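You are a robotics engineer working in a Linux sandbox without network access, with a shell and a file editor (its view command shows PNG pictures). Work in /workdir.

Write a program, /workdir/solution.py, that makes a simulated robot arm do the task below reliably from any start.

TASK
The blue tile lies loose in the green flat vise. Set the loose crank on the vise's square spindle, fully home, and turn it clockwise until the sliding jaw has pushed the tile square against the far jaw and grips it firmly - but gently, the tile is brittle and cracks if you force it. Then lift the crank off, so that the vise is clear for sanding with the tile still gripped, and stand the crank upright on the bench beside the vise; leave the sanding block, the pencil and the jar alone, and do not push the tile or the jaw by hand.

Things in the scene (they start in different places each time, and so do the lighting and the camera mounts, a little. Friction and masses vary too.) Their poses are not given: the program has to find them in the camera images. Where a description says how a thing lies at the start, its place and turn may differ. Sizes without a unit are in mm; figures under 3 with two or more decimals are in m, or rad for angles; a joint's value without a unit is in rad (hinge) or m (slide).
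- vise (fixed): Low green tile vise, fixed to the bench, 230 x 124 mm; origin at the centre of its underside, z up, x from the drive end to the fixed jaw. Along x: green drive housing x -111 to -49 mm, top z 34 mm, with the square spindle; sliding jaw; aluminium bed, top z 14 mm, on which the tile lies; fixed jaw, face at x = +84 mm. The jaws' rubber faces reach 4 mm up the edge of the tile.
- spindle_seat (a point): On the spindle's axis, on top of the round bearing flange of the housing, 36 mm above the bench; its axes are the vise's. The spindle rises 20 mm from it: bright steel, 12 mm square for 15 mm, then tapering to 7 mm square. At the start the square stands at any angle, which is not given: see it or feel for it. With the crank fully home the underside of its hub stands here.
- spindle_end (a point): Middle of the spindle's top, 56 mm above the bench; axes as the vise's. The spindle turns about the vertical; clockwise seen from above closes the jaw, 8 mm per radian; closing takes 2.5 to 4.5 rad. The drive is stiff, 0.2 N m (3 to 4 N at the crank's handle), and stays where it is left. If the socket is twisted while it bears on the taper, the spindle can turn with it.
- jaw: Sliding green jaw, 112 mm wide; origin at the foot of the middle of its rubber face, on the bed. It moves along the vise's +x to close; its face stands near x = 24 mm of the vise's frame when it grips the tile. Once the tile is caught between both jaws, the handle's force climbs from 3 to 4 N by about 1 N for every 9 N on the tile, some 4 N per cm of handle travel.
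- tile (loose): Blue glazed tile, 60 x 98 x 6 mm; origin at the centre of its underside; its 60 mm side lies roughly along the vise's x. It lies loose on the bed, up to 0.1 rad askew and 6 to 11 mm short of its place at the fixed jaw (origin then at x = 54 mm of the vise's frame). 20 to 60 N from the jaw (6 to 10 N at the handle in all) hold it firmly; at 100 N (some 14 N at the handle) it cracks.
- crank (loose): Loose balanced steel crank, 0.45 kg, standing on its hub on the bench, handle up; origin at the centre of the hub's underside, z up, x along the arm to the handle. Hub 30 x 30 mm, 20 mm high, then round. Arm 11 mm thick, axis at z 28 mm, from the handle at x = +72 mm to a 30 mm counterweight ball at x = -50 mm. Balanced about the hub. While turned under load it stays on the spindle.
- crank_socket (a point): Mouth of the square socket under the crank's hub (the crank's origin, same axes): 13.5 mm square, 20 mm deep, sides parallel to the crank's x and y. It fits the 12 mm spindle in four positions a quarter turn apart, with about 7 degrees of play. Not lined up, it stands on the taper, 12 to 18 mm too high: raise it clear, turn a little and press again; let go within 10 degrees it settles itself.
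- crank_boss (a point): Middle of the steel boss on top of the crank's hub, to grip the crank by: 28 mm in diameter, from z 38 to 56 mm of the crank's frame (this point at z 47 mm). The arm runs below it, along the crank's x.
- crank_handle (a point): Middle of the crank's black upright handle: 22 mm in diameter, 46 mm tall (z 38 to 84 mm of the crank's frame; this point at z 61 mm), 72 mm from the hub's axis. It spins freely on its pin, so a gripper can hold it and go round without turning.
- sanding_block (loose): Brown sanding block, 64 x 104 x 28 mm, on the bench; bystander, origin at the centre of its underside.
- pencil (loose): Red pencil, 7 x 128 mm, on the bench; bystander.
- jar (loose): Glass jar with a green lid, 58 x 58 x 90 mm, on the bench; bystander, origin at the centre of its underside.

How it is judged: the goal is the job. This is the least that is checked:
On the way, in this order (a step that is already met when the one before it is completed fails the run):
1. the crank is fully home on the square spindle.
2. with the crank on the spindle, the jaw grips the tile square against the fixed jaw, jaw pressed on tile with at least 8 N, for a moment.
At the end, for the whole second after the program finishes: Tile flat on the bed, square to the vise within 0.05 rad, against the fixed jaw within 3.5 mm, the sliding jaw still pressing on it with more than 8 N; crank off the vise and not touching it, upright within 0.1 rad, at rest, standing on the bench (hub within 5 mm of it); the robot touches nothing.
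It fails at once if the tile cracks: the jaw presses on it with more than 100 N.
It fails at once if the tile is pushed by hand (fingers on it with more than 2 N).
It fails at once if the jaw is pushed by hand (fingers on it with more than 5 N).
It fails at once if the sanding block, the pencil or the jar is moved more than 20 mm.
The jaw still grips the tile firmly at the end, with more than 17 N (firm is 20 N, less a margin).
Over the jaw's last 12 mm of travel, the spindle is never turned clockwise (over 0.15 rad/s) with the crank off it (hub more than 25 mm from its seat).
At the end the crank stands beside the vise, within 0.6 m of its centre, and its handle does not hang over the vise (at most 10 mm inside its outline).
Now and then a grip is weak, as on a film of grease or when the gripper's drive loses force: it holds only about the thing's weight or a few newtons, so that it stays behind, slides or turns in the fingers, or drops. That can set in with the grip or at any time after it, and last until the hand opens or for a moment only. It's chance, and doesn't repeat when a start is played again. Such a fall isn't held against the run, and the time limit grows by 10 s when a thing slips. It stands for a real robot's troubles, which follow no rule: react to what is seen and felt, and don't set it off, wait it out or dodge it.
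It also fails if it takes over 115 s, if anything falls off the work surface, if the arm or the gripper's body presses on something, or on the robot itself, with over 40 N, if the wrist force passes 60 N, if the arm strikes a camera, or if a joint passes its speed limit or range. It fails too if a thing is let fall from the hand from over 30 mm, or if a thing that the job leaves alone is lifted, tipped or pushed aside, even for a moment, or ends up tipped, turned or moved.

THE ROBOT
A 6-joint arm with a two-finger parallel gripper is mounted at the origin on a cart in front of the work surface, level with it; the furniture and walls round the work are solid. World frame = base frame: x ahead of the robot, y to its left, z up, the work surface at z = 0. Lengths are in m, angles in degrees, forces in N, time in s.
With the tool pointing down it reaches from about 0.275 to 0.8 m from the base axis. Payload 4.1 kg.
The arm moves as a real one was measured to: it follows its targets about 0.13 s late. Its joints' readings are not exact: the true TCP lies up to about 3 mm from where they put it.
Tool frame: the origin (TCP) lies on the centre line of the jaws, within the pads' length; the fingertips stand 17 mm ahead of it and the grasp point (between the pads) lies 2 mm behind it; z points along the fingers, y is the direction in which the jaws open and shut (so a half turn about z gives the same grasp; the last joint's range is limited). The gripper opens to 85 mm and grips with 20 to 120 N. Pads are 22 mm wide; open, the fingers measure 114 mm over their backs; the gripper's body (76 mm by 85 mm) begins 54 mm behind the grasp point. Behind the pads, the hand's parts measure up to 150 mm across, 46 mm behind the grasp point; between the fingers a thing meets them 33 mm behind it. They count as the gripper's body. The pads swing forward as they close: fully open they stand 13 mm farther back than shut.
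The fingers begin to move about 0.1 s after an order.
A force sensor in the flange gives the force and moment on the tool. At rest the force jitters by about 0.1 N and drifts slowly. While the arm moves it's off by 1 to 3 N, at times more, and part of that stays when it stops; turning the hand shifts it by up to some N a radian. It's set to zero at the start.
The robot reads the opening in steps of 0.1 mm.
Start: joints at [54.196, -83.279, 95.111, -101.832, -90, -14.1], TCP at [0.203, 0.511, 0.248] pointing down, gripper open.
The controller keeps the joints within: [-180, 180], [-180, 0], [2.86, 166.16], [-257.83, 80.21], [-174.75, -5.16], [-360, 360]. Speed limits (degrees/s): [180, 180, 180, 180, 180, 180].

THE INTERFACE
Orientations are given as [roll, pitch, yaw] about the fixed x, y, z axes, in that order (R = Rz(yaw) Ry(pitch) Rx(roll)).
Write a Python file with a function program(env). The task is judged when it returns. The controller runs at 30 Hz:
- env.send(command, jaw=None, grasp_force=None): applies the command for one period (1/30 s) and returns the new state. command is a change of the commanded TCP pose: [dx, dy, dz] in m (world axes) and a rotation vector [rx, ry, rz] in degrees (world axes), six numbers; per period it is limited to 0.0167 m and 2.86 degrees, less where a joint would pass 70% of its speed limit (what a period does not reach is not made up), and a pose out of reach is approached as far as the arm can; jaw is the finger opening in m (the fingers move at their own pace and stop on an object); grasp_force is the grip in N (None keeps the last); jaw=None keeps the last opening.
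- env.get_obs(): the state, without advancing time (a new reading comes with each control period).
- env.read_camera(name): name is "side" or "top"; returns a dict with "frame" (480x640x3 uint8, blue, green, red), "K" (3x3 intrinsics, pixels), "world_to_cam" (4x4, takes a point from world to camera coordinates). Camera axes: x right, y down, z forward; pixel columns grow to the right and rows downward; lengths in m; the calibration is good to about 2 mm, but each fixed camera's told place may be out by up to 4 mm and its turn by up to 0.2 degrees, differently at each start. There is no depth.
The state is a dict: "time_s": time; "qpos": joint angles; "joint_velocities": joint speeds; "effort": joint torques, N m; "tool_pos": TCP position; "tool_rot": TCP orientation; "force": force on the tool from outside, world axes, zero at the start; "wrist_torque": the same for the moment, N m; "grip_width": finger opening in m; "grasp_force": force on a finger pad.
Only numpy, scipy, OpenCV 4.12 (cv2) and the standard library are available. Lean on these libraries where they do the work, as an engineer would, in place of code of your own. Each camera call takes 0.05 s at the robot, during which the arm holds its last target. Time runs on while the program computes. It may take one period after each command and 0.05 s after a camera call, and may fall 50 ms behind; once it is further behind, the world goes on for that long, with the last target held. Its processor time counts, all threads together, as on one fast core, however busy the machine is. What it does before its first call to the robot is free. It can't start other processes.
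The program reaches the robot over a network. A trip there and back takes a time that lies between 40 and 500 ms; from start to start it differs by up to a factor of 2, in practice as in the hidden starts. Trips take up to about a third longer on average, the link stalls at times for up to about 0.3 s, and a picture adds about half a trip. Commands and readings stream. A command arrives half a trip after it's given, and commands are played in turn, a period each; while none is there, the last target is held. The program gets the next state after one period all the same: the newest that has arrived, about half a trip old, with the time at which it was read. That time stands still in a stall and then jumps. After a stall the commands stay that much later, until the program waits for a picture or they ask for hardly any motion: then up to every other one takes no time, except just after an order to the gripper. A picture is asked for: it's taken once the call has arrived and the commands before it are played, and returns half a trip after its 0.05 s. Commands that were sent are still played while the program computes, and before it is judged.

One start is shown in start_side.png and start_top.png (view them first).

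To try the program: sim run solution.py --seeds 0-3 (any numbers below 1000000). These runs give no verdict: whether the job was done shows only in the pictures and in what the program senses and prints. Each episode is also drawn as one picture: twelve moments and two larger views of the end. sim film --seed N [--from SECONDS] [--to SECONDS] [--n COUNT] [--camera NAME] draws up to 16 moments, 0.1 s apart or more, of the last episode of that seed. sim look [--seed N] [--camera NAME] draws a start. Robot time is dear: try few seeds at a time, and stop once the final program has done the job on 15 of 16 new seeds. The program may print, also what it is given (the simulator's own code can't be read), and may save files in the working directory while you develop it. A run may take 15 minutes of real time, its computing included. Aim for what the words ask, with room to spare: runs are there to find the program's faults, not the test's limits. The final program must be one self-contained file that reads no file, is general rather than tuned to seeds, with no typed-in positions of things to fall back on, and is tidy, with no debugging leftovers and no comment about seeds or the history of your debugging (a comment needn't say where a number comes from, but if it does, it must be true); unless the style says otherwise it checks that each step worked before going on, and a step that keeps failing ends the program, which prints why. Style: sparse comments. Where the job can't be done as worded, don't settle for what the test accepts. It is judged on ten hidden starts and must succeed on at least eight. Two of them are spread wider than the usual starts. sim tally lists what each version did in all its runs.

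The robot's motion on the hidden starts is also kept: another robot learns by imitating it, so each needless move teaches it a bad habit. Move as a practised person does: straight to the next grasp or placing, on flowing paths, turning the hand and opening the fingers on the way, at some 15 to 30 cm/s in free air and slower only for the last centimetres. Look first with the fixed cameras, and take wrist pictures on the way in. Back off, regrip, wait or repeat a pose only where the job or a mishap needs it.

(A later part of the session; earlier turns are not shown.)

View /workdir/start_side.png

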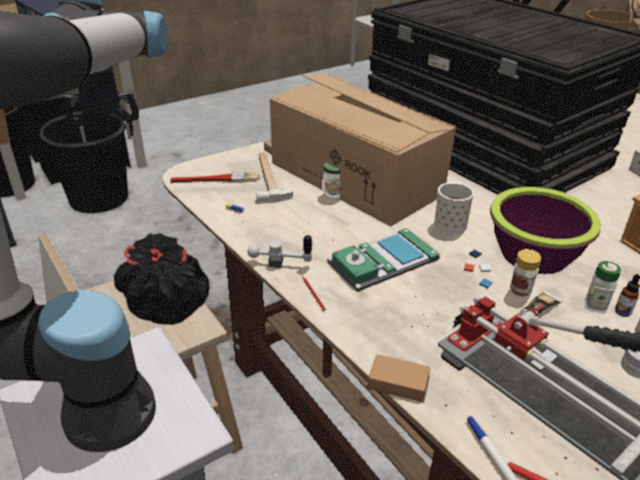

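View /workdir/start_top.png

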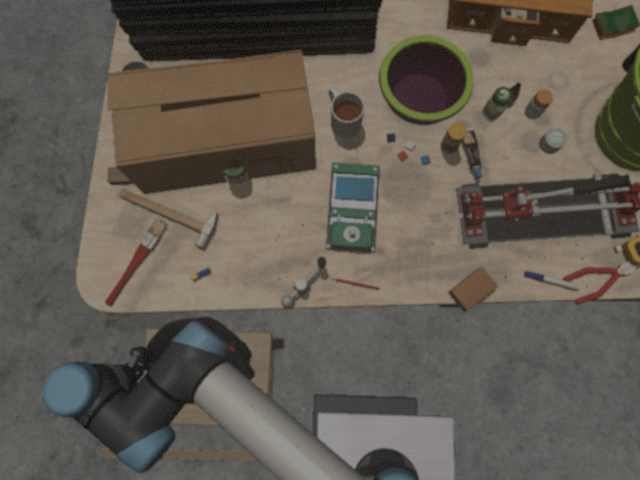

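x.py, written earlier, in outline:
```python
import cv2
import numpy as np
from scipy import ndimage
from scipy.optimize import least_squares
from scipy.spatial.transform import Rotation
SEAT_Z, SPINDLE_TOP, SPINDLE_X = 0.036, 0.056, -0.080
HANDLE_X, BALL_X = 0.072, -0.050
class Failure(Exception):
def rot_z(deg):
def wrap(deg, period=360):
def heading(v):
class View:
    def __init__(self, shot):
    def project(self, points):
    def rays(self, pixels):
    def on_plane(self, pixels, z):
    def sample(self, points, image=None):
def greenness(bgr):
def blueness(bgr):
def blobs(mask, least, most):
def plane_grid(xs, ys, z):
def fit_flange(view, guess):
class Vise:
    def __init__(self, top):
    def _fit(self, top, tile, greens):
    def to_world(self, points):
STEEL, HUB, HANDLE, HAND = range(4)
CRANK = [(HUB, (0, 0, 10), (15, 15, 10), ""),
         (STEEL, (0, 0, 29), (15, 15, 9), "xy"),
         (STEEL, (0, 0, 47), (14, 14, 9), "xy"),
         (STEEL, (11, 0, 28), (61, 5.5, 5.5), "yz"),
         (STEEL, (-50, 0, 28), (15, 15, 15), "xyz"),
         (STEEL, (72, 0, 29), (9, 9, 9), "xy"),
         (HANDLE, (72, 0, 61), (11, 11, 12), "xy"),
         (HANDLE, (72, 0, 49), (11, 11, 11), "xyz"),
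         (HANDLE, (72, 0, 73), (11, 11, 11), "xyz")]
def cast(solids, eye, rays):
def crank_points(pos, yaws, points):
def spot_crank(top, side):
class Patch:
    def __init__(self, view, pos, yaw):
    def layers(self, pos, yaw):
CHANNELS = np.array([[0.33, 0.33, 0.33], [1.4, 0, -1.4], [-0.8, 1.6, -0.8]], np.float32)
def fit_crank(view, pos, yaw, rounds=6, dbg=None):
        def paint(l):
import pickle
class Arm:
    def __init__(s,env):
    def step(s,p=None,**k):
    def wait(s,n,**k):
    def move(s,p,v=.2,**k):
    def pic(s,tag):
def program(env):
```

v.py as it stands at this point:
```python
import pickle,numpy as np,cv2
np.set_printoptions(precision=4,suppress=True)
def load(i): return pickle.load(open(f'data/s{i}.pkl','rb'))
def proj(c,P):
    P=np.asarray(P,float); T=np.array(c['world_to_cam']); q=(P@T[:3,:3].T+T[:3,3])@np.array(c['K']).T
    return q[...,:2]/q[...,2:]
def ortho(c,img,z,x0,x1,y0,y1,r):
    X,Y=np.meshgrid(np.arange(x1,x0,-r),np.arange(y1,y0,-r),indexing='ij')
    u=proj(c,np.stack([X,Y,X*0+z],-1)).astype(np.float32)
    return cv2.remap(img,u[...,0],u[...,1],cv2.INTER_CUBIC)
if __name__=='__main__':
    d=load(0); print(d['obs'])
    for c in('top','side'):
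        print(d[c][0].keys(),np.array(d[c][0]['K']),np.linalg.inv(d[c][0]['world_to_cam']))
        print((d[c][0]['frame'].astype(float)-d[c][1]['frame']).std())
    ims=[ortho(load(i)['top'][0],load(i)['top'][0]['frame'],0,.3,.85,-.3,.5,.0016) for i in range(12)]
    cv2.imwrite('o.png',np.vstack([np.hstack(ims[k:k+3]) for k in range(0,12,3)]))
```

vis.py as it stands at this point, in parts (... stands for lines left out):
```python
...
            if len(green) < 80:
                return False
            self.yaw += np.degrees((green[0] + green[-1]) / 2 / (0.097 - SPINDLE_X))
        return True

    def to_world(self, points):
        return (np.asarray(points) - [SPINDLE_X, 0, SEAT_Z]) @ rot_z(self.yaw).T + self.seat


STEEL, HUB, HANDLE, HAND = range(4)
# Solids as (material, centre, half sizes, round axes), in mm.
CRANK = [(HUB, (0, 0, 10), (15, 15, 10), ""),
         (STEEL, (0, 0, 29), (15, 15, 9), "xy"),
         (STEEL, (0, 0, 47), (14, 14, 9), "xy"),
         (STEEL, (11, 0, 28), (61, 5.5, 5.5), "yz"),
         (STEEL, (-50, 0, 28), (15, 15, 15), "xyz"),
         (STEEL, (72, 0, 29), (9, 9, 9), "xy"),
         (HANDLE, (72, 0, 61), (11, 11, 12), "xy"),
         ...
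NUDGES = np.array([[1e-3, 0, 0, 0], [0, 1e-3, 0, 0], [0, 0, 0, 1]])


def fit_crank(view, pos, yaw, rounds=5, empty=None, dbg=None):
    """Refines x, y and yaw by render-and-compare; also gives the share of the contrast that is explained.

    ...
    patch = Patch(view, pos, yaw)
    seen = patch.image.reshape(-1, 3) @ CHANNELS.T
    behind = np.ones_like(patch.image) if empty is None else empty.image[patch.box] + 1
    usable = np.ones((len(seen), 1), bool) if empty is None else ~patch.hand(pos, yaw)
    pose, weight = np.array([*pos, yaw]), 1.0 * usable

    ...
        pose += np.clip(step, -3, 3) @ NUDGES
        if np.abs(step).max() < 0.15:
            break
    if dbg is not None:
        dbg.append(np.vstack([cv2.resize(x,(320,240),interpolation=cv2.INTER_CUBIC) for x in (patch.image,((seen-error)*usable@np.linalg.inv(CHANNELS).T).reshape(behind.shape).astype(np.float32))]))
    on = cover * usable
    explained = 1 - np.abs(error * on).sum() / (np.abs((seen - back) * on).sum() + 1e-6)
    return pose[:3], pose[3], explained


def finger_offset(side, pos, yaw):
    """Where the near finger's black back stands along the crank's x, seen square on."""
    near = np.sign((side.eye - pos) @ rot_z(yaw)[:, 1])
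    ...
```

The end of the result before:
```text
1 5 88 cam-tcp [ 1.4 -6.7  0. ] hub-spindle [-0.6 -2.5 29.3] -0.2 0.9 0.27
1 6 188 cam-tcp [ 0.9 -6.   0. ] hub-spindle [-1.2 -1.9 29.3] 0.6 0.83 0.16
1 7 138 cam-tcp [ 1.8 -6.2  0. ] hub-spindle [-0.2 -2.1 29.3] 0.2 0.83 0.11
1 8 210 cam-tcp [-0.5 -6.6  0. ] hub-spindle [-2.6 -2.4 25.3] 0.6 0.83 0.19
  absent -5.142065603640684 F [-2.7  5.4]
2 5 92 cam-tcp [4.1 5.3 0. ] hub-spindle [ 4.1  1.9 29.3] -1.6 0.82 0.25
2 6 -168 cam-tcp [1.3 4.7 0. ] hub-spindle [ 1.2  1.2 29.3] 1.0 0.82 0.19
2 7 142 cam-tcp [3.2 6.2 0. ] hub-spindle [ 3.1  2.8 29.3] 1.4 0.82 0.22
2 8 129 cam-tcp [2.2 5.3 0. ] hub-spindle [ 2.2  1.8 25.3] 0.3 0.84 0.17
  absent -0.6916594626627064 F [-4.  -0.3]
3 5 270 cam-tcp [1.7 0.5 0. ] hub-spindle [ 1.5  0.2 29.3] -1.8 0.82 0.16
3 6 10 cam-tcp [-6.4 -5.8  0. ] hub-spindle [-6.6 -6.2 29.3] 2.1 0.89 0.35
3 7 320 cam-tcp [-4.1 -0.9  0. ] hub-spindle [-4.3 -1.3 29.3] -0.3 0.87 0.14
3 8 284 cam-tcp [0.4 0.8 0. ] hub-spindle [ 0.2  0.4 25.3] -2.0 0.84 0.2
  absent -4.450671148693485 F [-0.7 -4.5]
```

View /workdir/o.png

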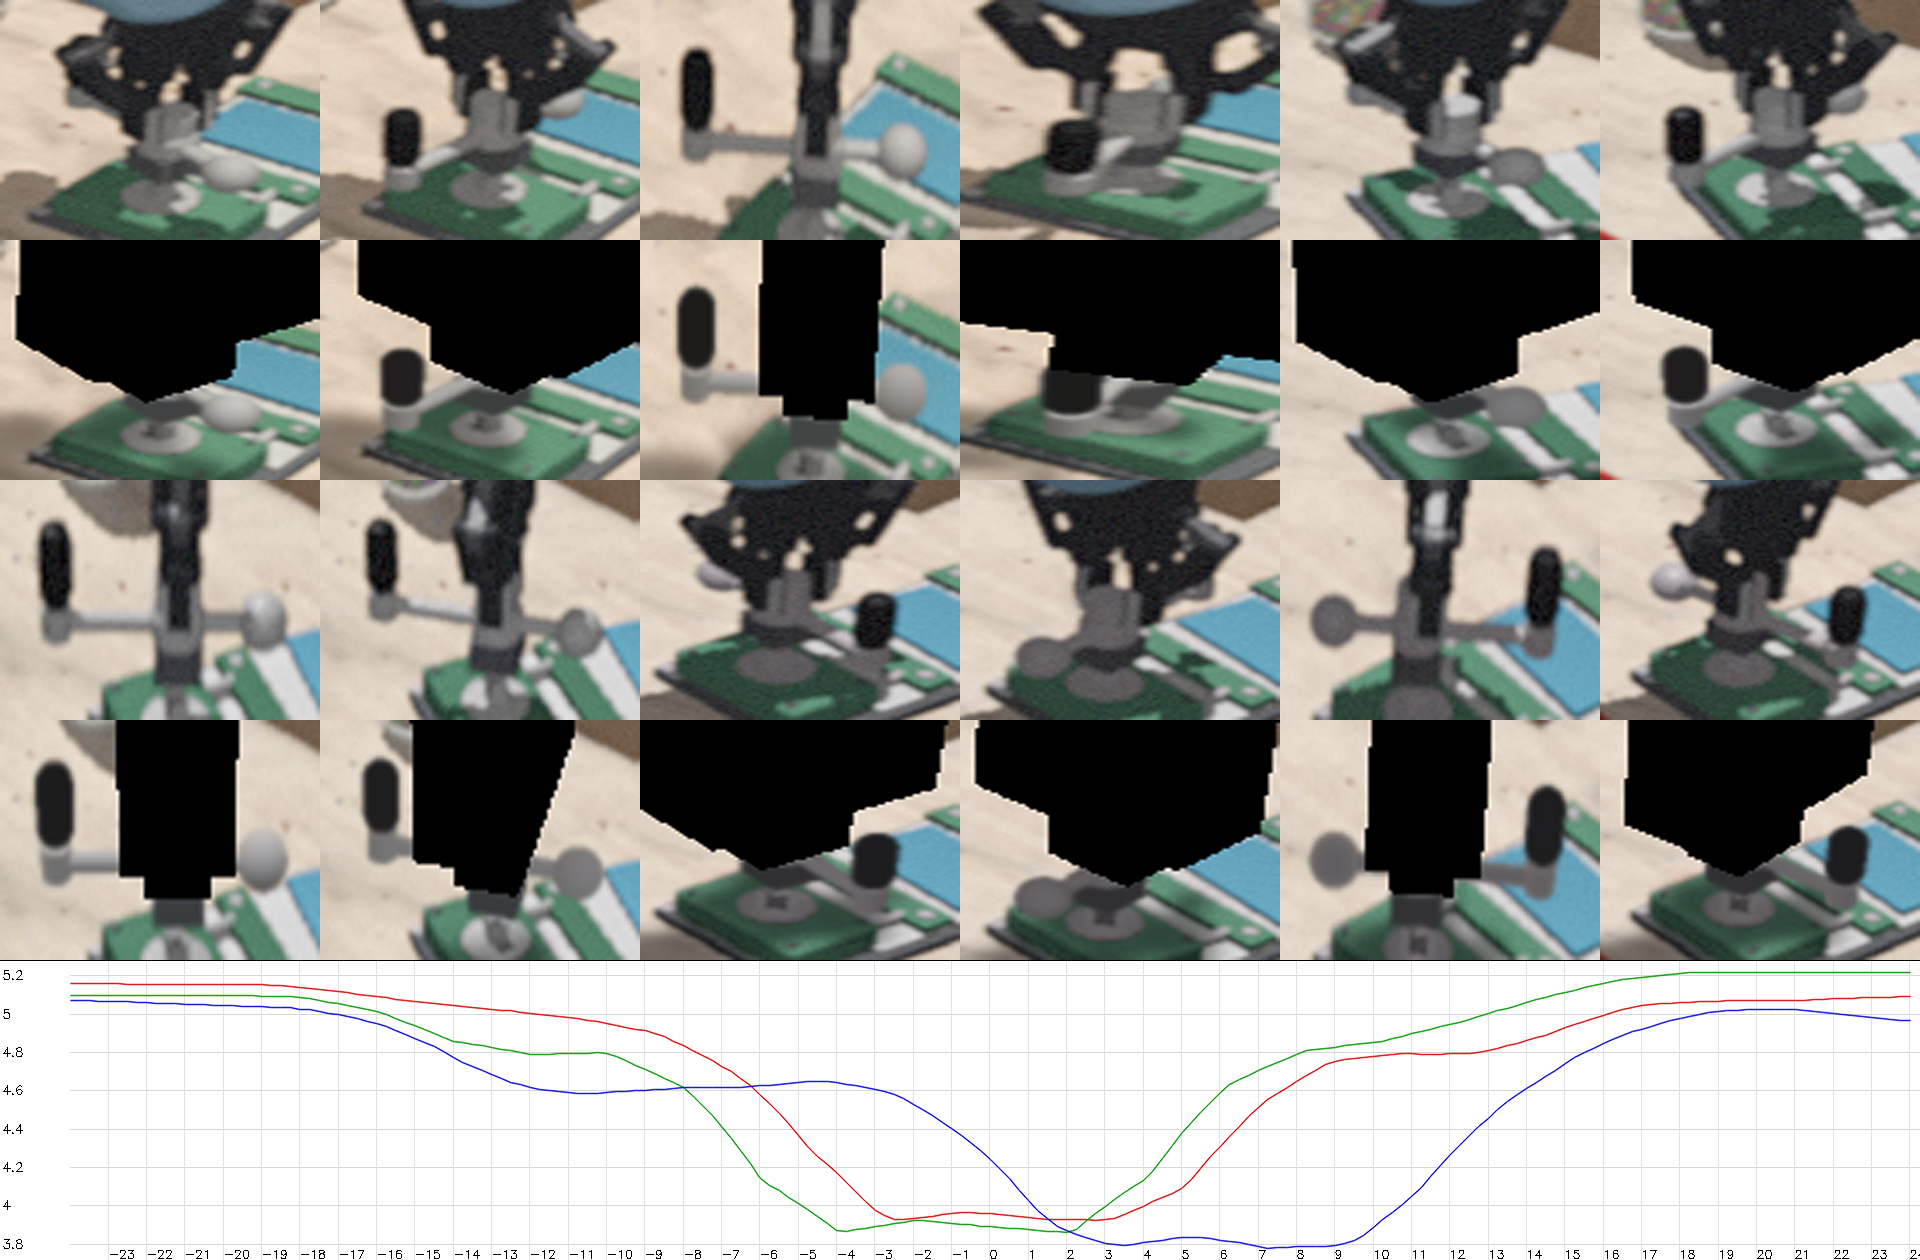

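```bash
cd /workdir; python3 - <<'E'
s=open('vis.py').read()
s=s[:s.index('def finger_offset')]
a=s.index('    if dbg is not None');b=s.index('    on = cover')
s=s[:a]+s[b:]
s=s.replace('rounds=5, empty=None, dbg=None','rounds=5, empty=None, hand_yaw=0').replace('patch.hand(pos, yaw)','patch.hand(pos, hand_yaw)')
s=s.replace('''        return True

    def to_world''','''        return True

    def jaw_face(self, top):
        xs = np.arange(-0.040, 0.030, 0.0005)
        green = greenness(top.sample(self.to_world(plane_grid(xs, np.arange(-0.024, 0.025, 0.002), 0.022))).mean(1))
        labels, _ = ndimage.label(green > green.max() / 2)
        return xs[labels == labels[green.argmax()]].mean() + 0.0125

    def distance(self, points):
        local = (points - self.seat) @ rot_z(self.yaw) + [SPINDLE_X, 0, 0]
        return np.linalg.norm(np.maximum(np.abs(local[..., :2]) - [0.115, 0.062], 0), axis=-1)

    def to_world''')
s+='''def find_fingertip(side, hub, hand_yaw):
    """Tip of the near finger's black back, seen square on: along the tool's x from the hub, and above it."""
    turn = rot_z(hand_yaw)
    xs, zs = np.arange(-0.024, 0.024, 0.00025), np.arange(0.022, 0.072, 0.00025)
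    back = plane_grid(xs, zs, 0.026 * np.sign((side.eye - hub) @ turn[:, 1]))[..., [0, 2, 1]]
    grey = np.log(side.sample(hub + back @ turn.T).mean(2) + 5)
    slope = ndimage.gaussian_filter1d(grey[:, (zs > 0.044) & (zs < 0.064)].mean(1), 5, order=1)
    middle = np.argmax(slope[50:] - slope[:-50]) + 25
    slope = ndimage.gaussian_filter1d(grey[middle - 12:middle + 13].mean(0), 5, order=1)
    return xs[middle], zs[slope.argmin()]


def find_jars(top):
    green = greenness(cv2.GaussianBlur(top.image, (0, 0), 1.0)) > 0.13
    circles = [cv2.minEnclosingCircle(top.on_plane(b, 0.088)[:, :2].astype(np.float32)) for b in blobs(green, 300, 900)]
    return [np.array(centre) for centre, radius in circles if radius < 0.040]


def bench_room(top, vise, hub, yaw):
    """Grid of bench points and each one's distance to anything that is neither bare bench nor the crank."""
    cell = 0.003
    span = np.arange(-0.45, 0.45, cell)
    grid = plane_grid(span, span, 0) + vise.seat * [1, 1, 0]
    colour = np.log(top.sample(grid, cv2.GaussianBlur(top.image, (0, 0), 0.8)) + 8) @ CHANNELS.T
    to_vise = vise.distance(grid)
    odd = colour - np.median(colour[(to_vise > 0.02) & (to_vise < 0.09)], axis=0)
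    edges = cv2.morphologyEx(colour, cv2.MORPH_GRADIENT, np.ones((3, 3), np.uint8))[..., 0]
    taken = (np.abs(cv2.blur(odd, (3, 3))) > (0.45, 0.24, 0.24)).any(2) | (edges > 0.2)
    local = (grid - hub) @ rot_z(yaw)
    taken &= np.hypot(np.maximum(np.abs(local[..., 0] - 0.011) - 0.061, 0), local[..., 1]) > 0.035
    labels, _ = ndimage.label(taken)
    taken &= np.bincount(labels.ravel())[labels] > 25
    return grid, ndimage.distance_transform_edt(~taken & (to_vise > 0)) * cell
'''
open('vis2.py','w').write(s)
E
cat > ctl.py <<'E'


class Arm:
    """The downward-pointing tool, with poses as (x, y, z, unwrapped yaw)."""

    def __init__(self, env):
        self.env = env
        self.recent = deque(maxlen=3)
        self.order = {}
        self._read(env.get_obs())
        self.target = self.pose.copy()

    def _read(self, state):
        self.fresh = not self.recent or state["time_s"] > self.time
        if self.fresh:
            self.recent.append(np.r_[state["force"], state["wrist_torque"]])
        joints = state["qpos"]
        rough = joints[0] - joints[5]
        self.pose = np.array([*state["tool_pos"], rough + wrap(state["tool_rot"][2] - rough)])
        self.time, self.width, self.squeeze = state["time_s"], state["grip_width"], state["grasp_force"]
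        wrench = np.mean(self.recent, axis=0)
        # Sideways force is taken from the tilting moments, which are far steadier than the force reading.
        self.load = np.array([-wrench[4] / SENSOR_LEVER, wrench[3] / SENSOR_LEVER, wrench[2], wrench[5]])

    def fingers(self, jaw=None, force=None):
        self.order = {"jaw": jaw, "grasp_force": force}

    def step(self, target=None):
        change = np.zeros(4) if target is None else np.clip(target - self.target, -STEP_LIMIT, STEP_LIMIT)
        self.target = self.target + change
        order, self.order = self.order, {}
        self._read(self.env.send([*change[:3], 0, 0, change[3]], **order))

    def wait(self, done, seconds):
        for _ in range(round(seconds / DT)):
            if done():
                return True
            self.step()
        return done()

    def settle(self):
        self.wait(lambda: (np.abs(self.pose - self.target) < [0.001, 0.001, 0.001, 0.7]).all(), 1.2)

    def look(self, camera):
        view = View(self.env.read_camera(camera))
        self._read(self.env.get_obs())
        return view

    def travel(self, *poses, speed=0.26, stop=lambda: False):
        """Flows past the poses to the last one, rounding the corners. Brakes and gives False once stop() holds."""
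        corners = np.array([self.target, *poses], float)
        points = [corners[:1]]
        u = np.linspace(0, 1, 25)[:, None]
        for a, b, c in zip(corners, corners[1:], corners[2:]):
            enter, leave = (b + (p - b) * min(0.5, 0.04 / (np.linalg.norm((p - b)[:3]) + 1e-9)) for p in (a, c))
            points.append((1 - u) ** 2 * enter + 2 * u * (1 - u) * b + u ** 2 * leave)
        points = np.vstack(points + [corners[-1:]])
        moves = np.diff(points, axis=0)
        spans = np.maximum(np.linalg.norm(moves[:, :3], axis=1) / speed, np.abs(moves[:, 3]) / TURN_RATE)
        clock = np.r_[0, np.cumsum(spans + 1e-9)]
        path = interp1d(clock, points, axis=0)
        now, pace, stopped = 0.0, 0.0, False
        while now < clock[-1]:
            stopped = stopped or stop()
            pace = pace - 3 * DT / RAMP if stopped else min(1, pace + DT / RAMP, np.sqrt(1.6 * (clock[-1] - now) / RAMP))
            if pace <= 0:
                break
            now = min(now + pace * DT, clock[-1])
            self.step(path(now))
        return not stopped


class Job:
    """Each stage does one step, checks it and gives the stage that follows."""

    def __init__(self, env):
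        self.arm = Arm(env)
        top, self.empty = self.arm.look("top"), self.arm.look("side")
        self.vise = Vise(top)
        self.seat_seen = fit_flange(self.empty, self.vise.seat)
        if self.seat_seen is None:
            raise Failure("the side camera does not show the spindle")
        self.seat = (self.vise.seat + self.seat_seen) / 2
        self.turn_left = np.degrees((JAW_SHUT - self.vise.jaw_face(top)) / JAW_PER_RAD)
        self.jars = find_jars(top)
        self.find_on_bench(top, self.empty)
        self.origin = self.hub.copy(), self.yaw
        self.bench = bench_room(top, self.vise, self.hub + self.vise.seat - self.seat, self.yaw)
        self.tight = False

    def find_on_bench(self, top, side):
        for _, hub, yaw in spot_crank(top, side)[:3]:
            hub, yaw, explained = fit_crank(top, hub, yaw)
            hub_side, _, explained_side = fit_crank(side, hub + self.seat_seen - self.vise.seat, yaw, 3)
            note('bench',hub*1e3,yaw,explained,explained_side)
            if min(explained, explained_side) > 0.45:
                self.hub = (hub + hub_side - self.vise.seat - self.seat_seen) / 2 + self.seat
                self.yaw = yaw
                return
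        raise Failure("no crank is to be seen standing on the bench")

    def holding(self):
        return 0.021 < self.arm.width < 0.033

    def hand_at(self, hub, hand_yaw):
        return np.array([*(hub + rot_z(hand_yaw) @ self.grip), hand_yaw])

    def hub_at(self, pose):
        return pose[:3] - rot_z(pose[3]) @ self.grip

    def grasp_yaw(self):
        """Across the crank's arm with the least wrist turn, skewed only to keep the knuckles off a jar."""
        across = WRIST_MIDDLE + wrap(self.yaw - WRIST_MIDDLE, 180)

        def room(skew):
            knuckles = crank_points(self.hub, across + skew, [(0, y, 0) for y in (-60, -45, 45, 60)])[0, :, :2]
            return min([0.058] + [np.linalg.norm(knuckles - jar, axis=1).min() for jar in self.jars])

        return across + max((0, 10, -10, 20, -20, 30, -30, 40, -40), key=room)

    def close_hand(self):
        arm = self.arm
        self.grip = np.array([0, 0, GRIP_Z])
        self.skew = self.yaw - arm.target[3]
        arm.wait(lambda: np.linalg.norm((arm.pose - arm.target)[:3]) < 0.012, 1.0)
        arm.fingers(0.0, FIRM_GRIP)
        if arm.wait(lambda: arm.squeeze > FIRM_GRIP / 2 or arm.width < 0.02, 1.5) and self.holding():
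            return True
        self.open_hand()
        return False

    def open_hand(self, opening=OPENING):
        self.arm.fingers(opening)
        if not self.arm.wait(lambda: self.arm.width > opening - 0.004, 2.0):
            raise Failure("the fingers do not open")

    def carry_height(self, start, end):
        line = np.linspace(start[:2], end[:2], 30)
        gap = min([1] + [np.linalg.norm(line - jar, axis=1).min() for jar in self.jars])
        return HOVER_Z if gap > 0.125 else 0.115

    def pick_up(self):
        arm = self.arm
        grasp = np.array([*self.hub[:2], GRIP_Z, self.grasp_yaw()])
        arm.fingers(OPENING)
        arm.travel(grasp + 0.095 * UP, grasp)
        return self.bring_over if self.close_hand() else self.search

    def bring_over(self):
        """Carries the crank over the spindle, side on to the camera, and sees how it sits in the hand."""
        arm = self.arm
        start, yaw = self.hub_at(arm.target), arm.target[3]
        side_on = yaw + wrap(heading(self.seat - self.empty.eye) + 90 - yaw, 180)
        height = self.carry_height(start, self.seat)
        hover = self.hand_at([*self.seat[:2], HOVER_Z], side_on)
        arm.travel(self.hand_at([*start[:2], height], yaw), hover, stop=lambda: not self.holding())
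        arm.settle()
        if not self.holding():
            return self.search
        side = arm.look("side")
        hub = self.hub_at(arm.pose)
        seen, yaw, explained = fit_crank(side, hub + self.seat_seen - self.seat, side_on + self.skew, 8, self.empty, side_on)
        along, above = find_fingertip(side, seen, side_on)
        note('hover',(seen-self.seat_seen)*1e3,yaw-side_on-self.skew,explained,'tip',along*1e3,above*1e3,'yaw',side_on)
        self.grip[0] = along
        self.seat[:2] = (self.hub_at(arm.pose) + self.seat_seen - seen)[:2]
        self.rest = arm.load.copy()
        return self.put_on

    def give_way(self):
        """The load on the crank; shifts the believed spindle axis so as to ease its sideways part."""
        load = self.arm.load - self.rest
        if self.arm.fresh:
            self.seat[:2] += np.clip(load[:2] * 0.0003, -0.004, 0.004) * DT
        return load

    def put_on(self):
        arm = self.arm
        s0=self.seat.copy()
        yaw, z = arm.target[3], SPINDLE_TOP + 0.001
        arm.travel(self.hand_at([*self.seat[:2], z + 0.006], yaw), self.hand_at([*self.seat[:2], z], yaw), speed=0.06)
        y0=yaw
        while yaw<y0+110:
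            load = self.give_way()
            height = self.hub_at(arm.pose)[2]
            if height < SEAT_Z + 0.003 and load[2] > 6: break
            lead = np.interp(load[2], [2, 5, 10, 30], [0.002, 0.0006, 0, -0.0015])
            z += np.clip(min(height - lead, SPINDLE_TOP+.001) - z, -0.012 * DT, 0.012 * DT)
            if load[2] > 5 and height > SEAT_Z + 0.008: yaw += 15 * DT
            arm.step(self.hand_at([*self.seat[:2], z], yaw))
        else: raise Failure('no seat')
        note('home',arm.time,height*1e3,yaw-y0,'seat err',(self.seat-s0)*1e3@rot_z(heading(self.seat - self.empty.eye)),'square',(yaw+self.skew)%90)
        return self.tighten

    def tighten(self):
        arm = self.arm
        first = arm.target[3]
        z = self.hub_at(arm.pose)[2] + 0.0005
        turned, rate, angles, torques = 0.0, 0.0, [], []
        while True:
            load = self.give_way()
            angle = first - arm.pose[3]
            if not angles or angle > angles[-1] + 0.5:
                angles.append(angle); torques.append(load[3])
            running = [t for a, t in zip(angles, torques) if max(22, angle - 45) < a < angle - 15]
            rise = load[3] - (np.median(running) if running else 0.24)
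            if rise > 0.30: break
            if angle > self.turn_left + 60: raise Failure('overturn')
            goal = max(angle + (0.34 - max(rise, 0)) / 0.036, self.turn_left - 25)
            rate = min(rate + 200 * DT, 70, max(goal - turned, 0) * 6)
            turned += rate * DT
            arm.step(self.hand_at([*self.seat[:2], z], first - turned))
        note('tight',arm.time,'angle',angle,'predicted',self.turn_left,'rise',rise,'torque',load[3])
        arm.wait(lambda:False,.7)
        arm.travel(arm.target+[0,0,0,7])
        arm.wait(lambda:False,.7)
        up=arm.target+.035*UP
        dn=self.hand_at(self.origin[0],up[3]+wrap(self.origin[1]-self.skew-up[3],180))
        arm.travel(up,dn+.07*UP,dn+.003*UP)
        arm.fingers(force=20);arm.settle();arm.wait(lambda:False,.5)
        while arm.load[2]<35 and arm.target[2]>dn[2]-.007: arm.step(arm.target-.003*DT*UP)
        arm.wait(lambda:False,.5)
        self.open_hand();arm.travel(arm.target+.07*UP)

    def search(self): raise Failure('lost')


def program(env):
    try:
        job = Job(env)
        stage = job.pick_up
        while stage: stage = stage()
    except Failure as reason:
        print("Stopped:", reason)
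E
cat > head.py <<'E'
"""Sets the crank on the vise's spindle, tightens the jaw on the tile by torque, and stands the crank aside."""
from collections import Counter, deque

import cv2
import numpy as np
from scipy import ndimage
from scipy.interpolate import interp1d
from scipy.optimize import least_squares
from scipy.spatial.transform import Rotation

SEAT_Z, SPINDLE_TOP, SPINDLE_X = 0.036, 0.056, -0.080
JAW_SHUT, JAW_PER_RAD = 0.024, 0.008

DT = 1 / 30
UP = np.array([0, 0, 1, 0])
STEP_LIMIT = np.array([0.0095, 0.0095, 0.0095, 2.8])
TURN_RATE, RAMP = 78, 0.4
SENSOR_LEVER = 0.22
WRIST_MIDDLE = 68
GRIP_Z, HOVER_Z = 0.054, 0.070
OPENING, FIRM_GRIP = 0.054, 90
E
cat > dev.py <<'E'


import pickle
def note(*a): print(*[np.round(x,2) if not isinstance(x,str) else x for x in a])
_program=program
class _Env:
    def __init__(s,e): s.e=e;s.L=[];s.P=[];o=e.get_obs();s.c=np.array([*o['tool_pos'],o['tool_rot'][2]])
    def get_obs(s): return s.e.get_obs()
    def send(s,c,**k):
        o=s.e.send(c,**k);s.c=s.c+[c[0],c[1],c[2],c[5]];s.L.append(('',s.c,o));return o
    def read_camera(s,n):
        r=s.e.read_camera(n);s.P.append((n,s.e.get_obs(),r));return r
def program(env):
    e=_Env(env)
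    try: _program(e)
    finally:
        tag='%.6f'%e.P[0][2]['world_to_cam'][0][3];print('TAG',tag)
        pickle.dump((e.L,e.P),open('/workdir/data/t_%s.pkl'%tag,'wb'))
E
cat > run.sh <<'E'
#!/bin/bash
sim run ${2:-x.py} --seeds $1 | tee last.txt | grep -v -e TAG -e printed: | sed 's/peaks (.*): /peaks /'
awk '/^seed [0-9]+:/{s=$2+0} /TAG/{print "mv data/t_"$2".pkl data/r"s".pkl"}' last.txt | sh
cat last.txt >> all.txt
E
chmod +x run.sh
sed -n '/^class Failure/,$p' vis2.py | (echo;echo;cat) > per.py
cat head.py per.py ctl.py dev.py > x.py
cat > t5.py <<'E'
from x import *
from v import load
import time
ims=[]
for i in range(12):
    d=load(i);top=View(d['top'][0]);side=View(d['side'][0]);v=Vise(top)
    p,y,e=fit_crank(top,*spot_crank(top,side)[0][1:]);t=time.time();g,r=bench_room(top,v,p,y)
    note(i,e,(JAW_SHUT-v.jaw_face(top))/.008,np.array(find_jars(top)),time.time()-t)
    im=top.sample(g)*1.3;im[r==0]*=[.5,.5,1.3];im[r>.06]*=[.7,1.2,.7];ims.append(cv2.resize(im[::-1,::-1],(450,450)))
cv2.imwrite('o.png',np.vstack([np.hstack(ims[k:k+4]) for k in (0,4,8)]).clip(0,255).astype(np.uint8))
E
python3 t5.py; ./run.sh 1-3; python3 plot.py data/r1.pkl 6 60 o1.png;python3 plot.py data/r2.pkl 6 60 o2.png
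```

View /workdir/o.png

View /workdir/o1.png

View /workdir/o2.png

```text
0 0.81 3.94 [[0.63 0.35]] 0.03
1 0.85 3.44 [[0.66 0.33]] 0.03
2 0.74 3.78 [[0.66 0.32]] 0.02
3 0.84 3.06 [[0.69 0.34]] 0.02
4 0.81 2.94 [[0.67 0.32]] 0.03
5 0.84 4.16 [[0.7  0.35]] 0.02
6 0.82 3.22 [[0.7  0.36]] 0.03
7 0.84 2.97 [[0.66 0.35]] 0.03
8 0.79 4.06 [[0.66 0.33]] 0.03
9 0.8 4.22 [[0.7  0.37]] 0.02
10 0.88 3.66 [] 0.02
11 0.8 2.84 [[0.7  0.35]] 0.03
seed 1: ran (24.86 s, 0.45 s of it while the program computed)
  peaks {'wrist_N': 44.37, 'joint_speed': 0.39}
    bench [491.6 329.7   0. ] 209.85 0.85 0.83
    hover [-0.74 -2.35 33.62] -0.08 0.82 tip -0.5 47.5 yaw -41.97
    home 11.25 36.46 20.5 seat err [-0.65  0.19  0.  ] square 68.53
    tight 15.38 angle 194.5 predicted 196.95 rise 0.33 torque 0.52
seed 2: ran (5.99 s, 0.43 s of it while the program computed)
  peaks {'wrist_N': 9.2, 'joint_speed': 0.41}
    bench [433.07 280.34   0.  ] 128.82 0.74 0.82
    Stopped: lost
seed 3: ran (24.37 s, 0.47 s of it while the program computed)
  peaks {'wrist_N': 46.7, 'joint_speed': 0.39}
    bench [410.92 373.82   0.  ] 284.32 0.84 0.8
    hover [-4.51 -1.92 33.59] -0.21 0.86 tip -6.0 47.5 yaw 140.05
    home 9.9 36.37 0.0 seat err [-0.78 -0.04  0.  ] square 50.05
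    tight 14.63 angle 189.53 predicted 175.47 rise 0.3 torque 0.5
seed 1 drawn, picture: /workdir/pics/film_18_1.png
seed 2 drawn, picture: /workdir/pics/film_18_2.png
seed 3 drawn, picture: /workdir/pics/film_18_3.png
3 run
Traceback (most recent call last):
  File "/workdir/plot.py", line 19, in <module>
    cv2.imwrite(sys.argv[4] if len(sys.argv)>4 else 'o.png',np.vstack([panel(t,np.c_[p[:,2],c[:,2]]*1e3,'z'),panel(t,np.c_[p[:,:2]-p[0,:2],c[:,:2]-p[0,:2]]*1e3,'xy'),panel(t,np.c_[y,c[:,3]],'yaw',H=140),panel(t,F,'F',H=300),panel(t,T[:,:2],'Txy'),panel(t,T[:,2],'Tz'),panel(t,np.c_[w*1e3,gf],'grip',H=120)]))
                                                                       ~~~~~^^^^^^^^^^^^^^^^^^^^^^^^^^^^^^^^
  File "/workdir/plot.py", line 3, in panel
    im=np.full((H,W,3),255,np.uint8);Y=np.asarray(Y).reshape(len(t),-1);lo,hi=Y.min(),Y.max();hi+=1e-6
                                       ~~~~~~~~~~~~~~~~~~~~~^^^^^^^^^^^
ValueError: cannot reshape array of size 0 into shape (0,newaxis)
```

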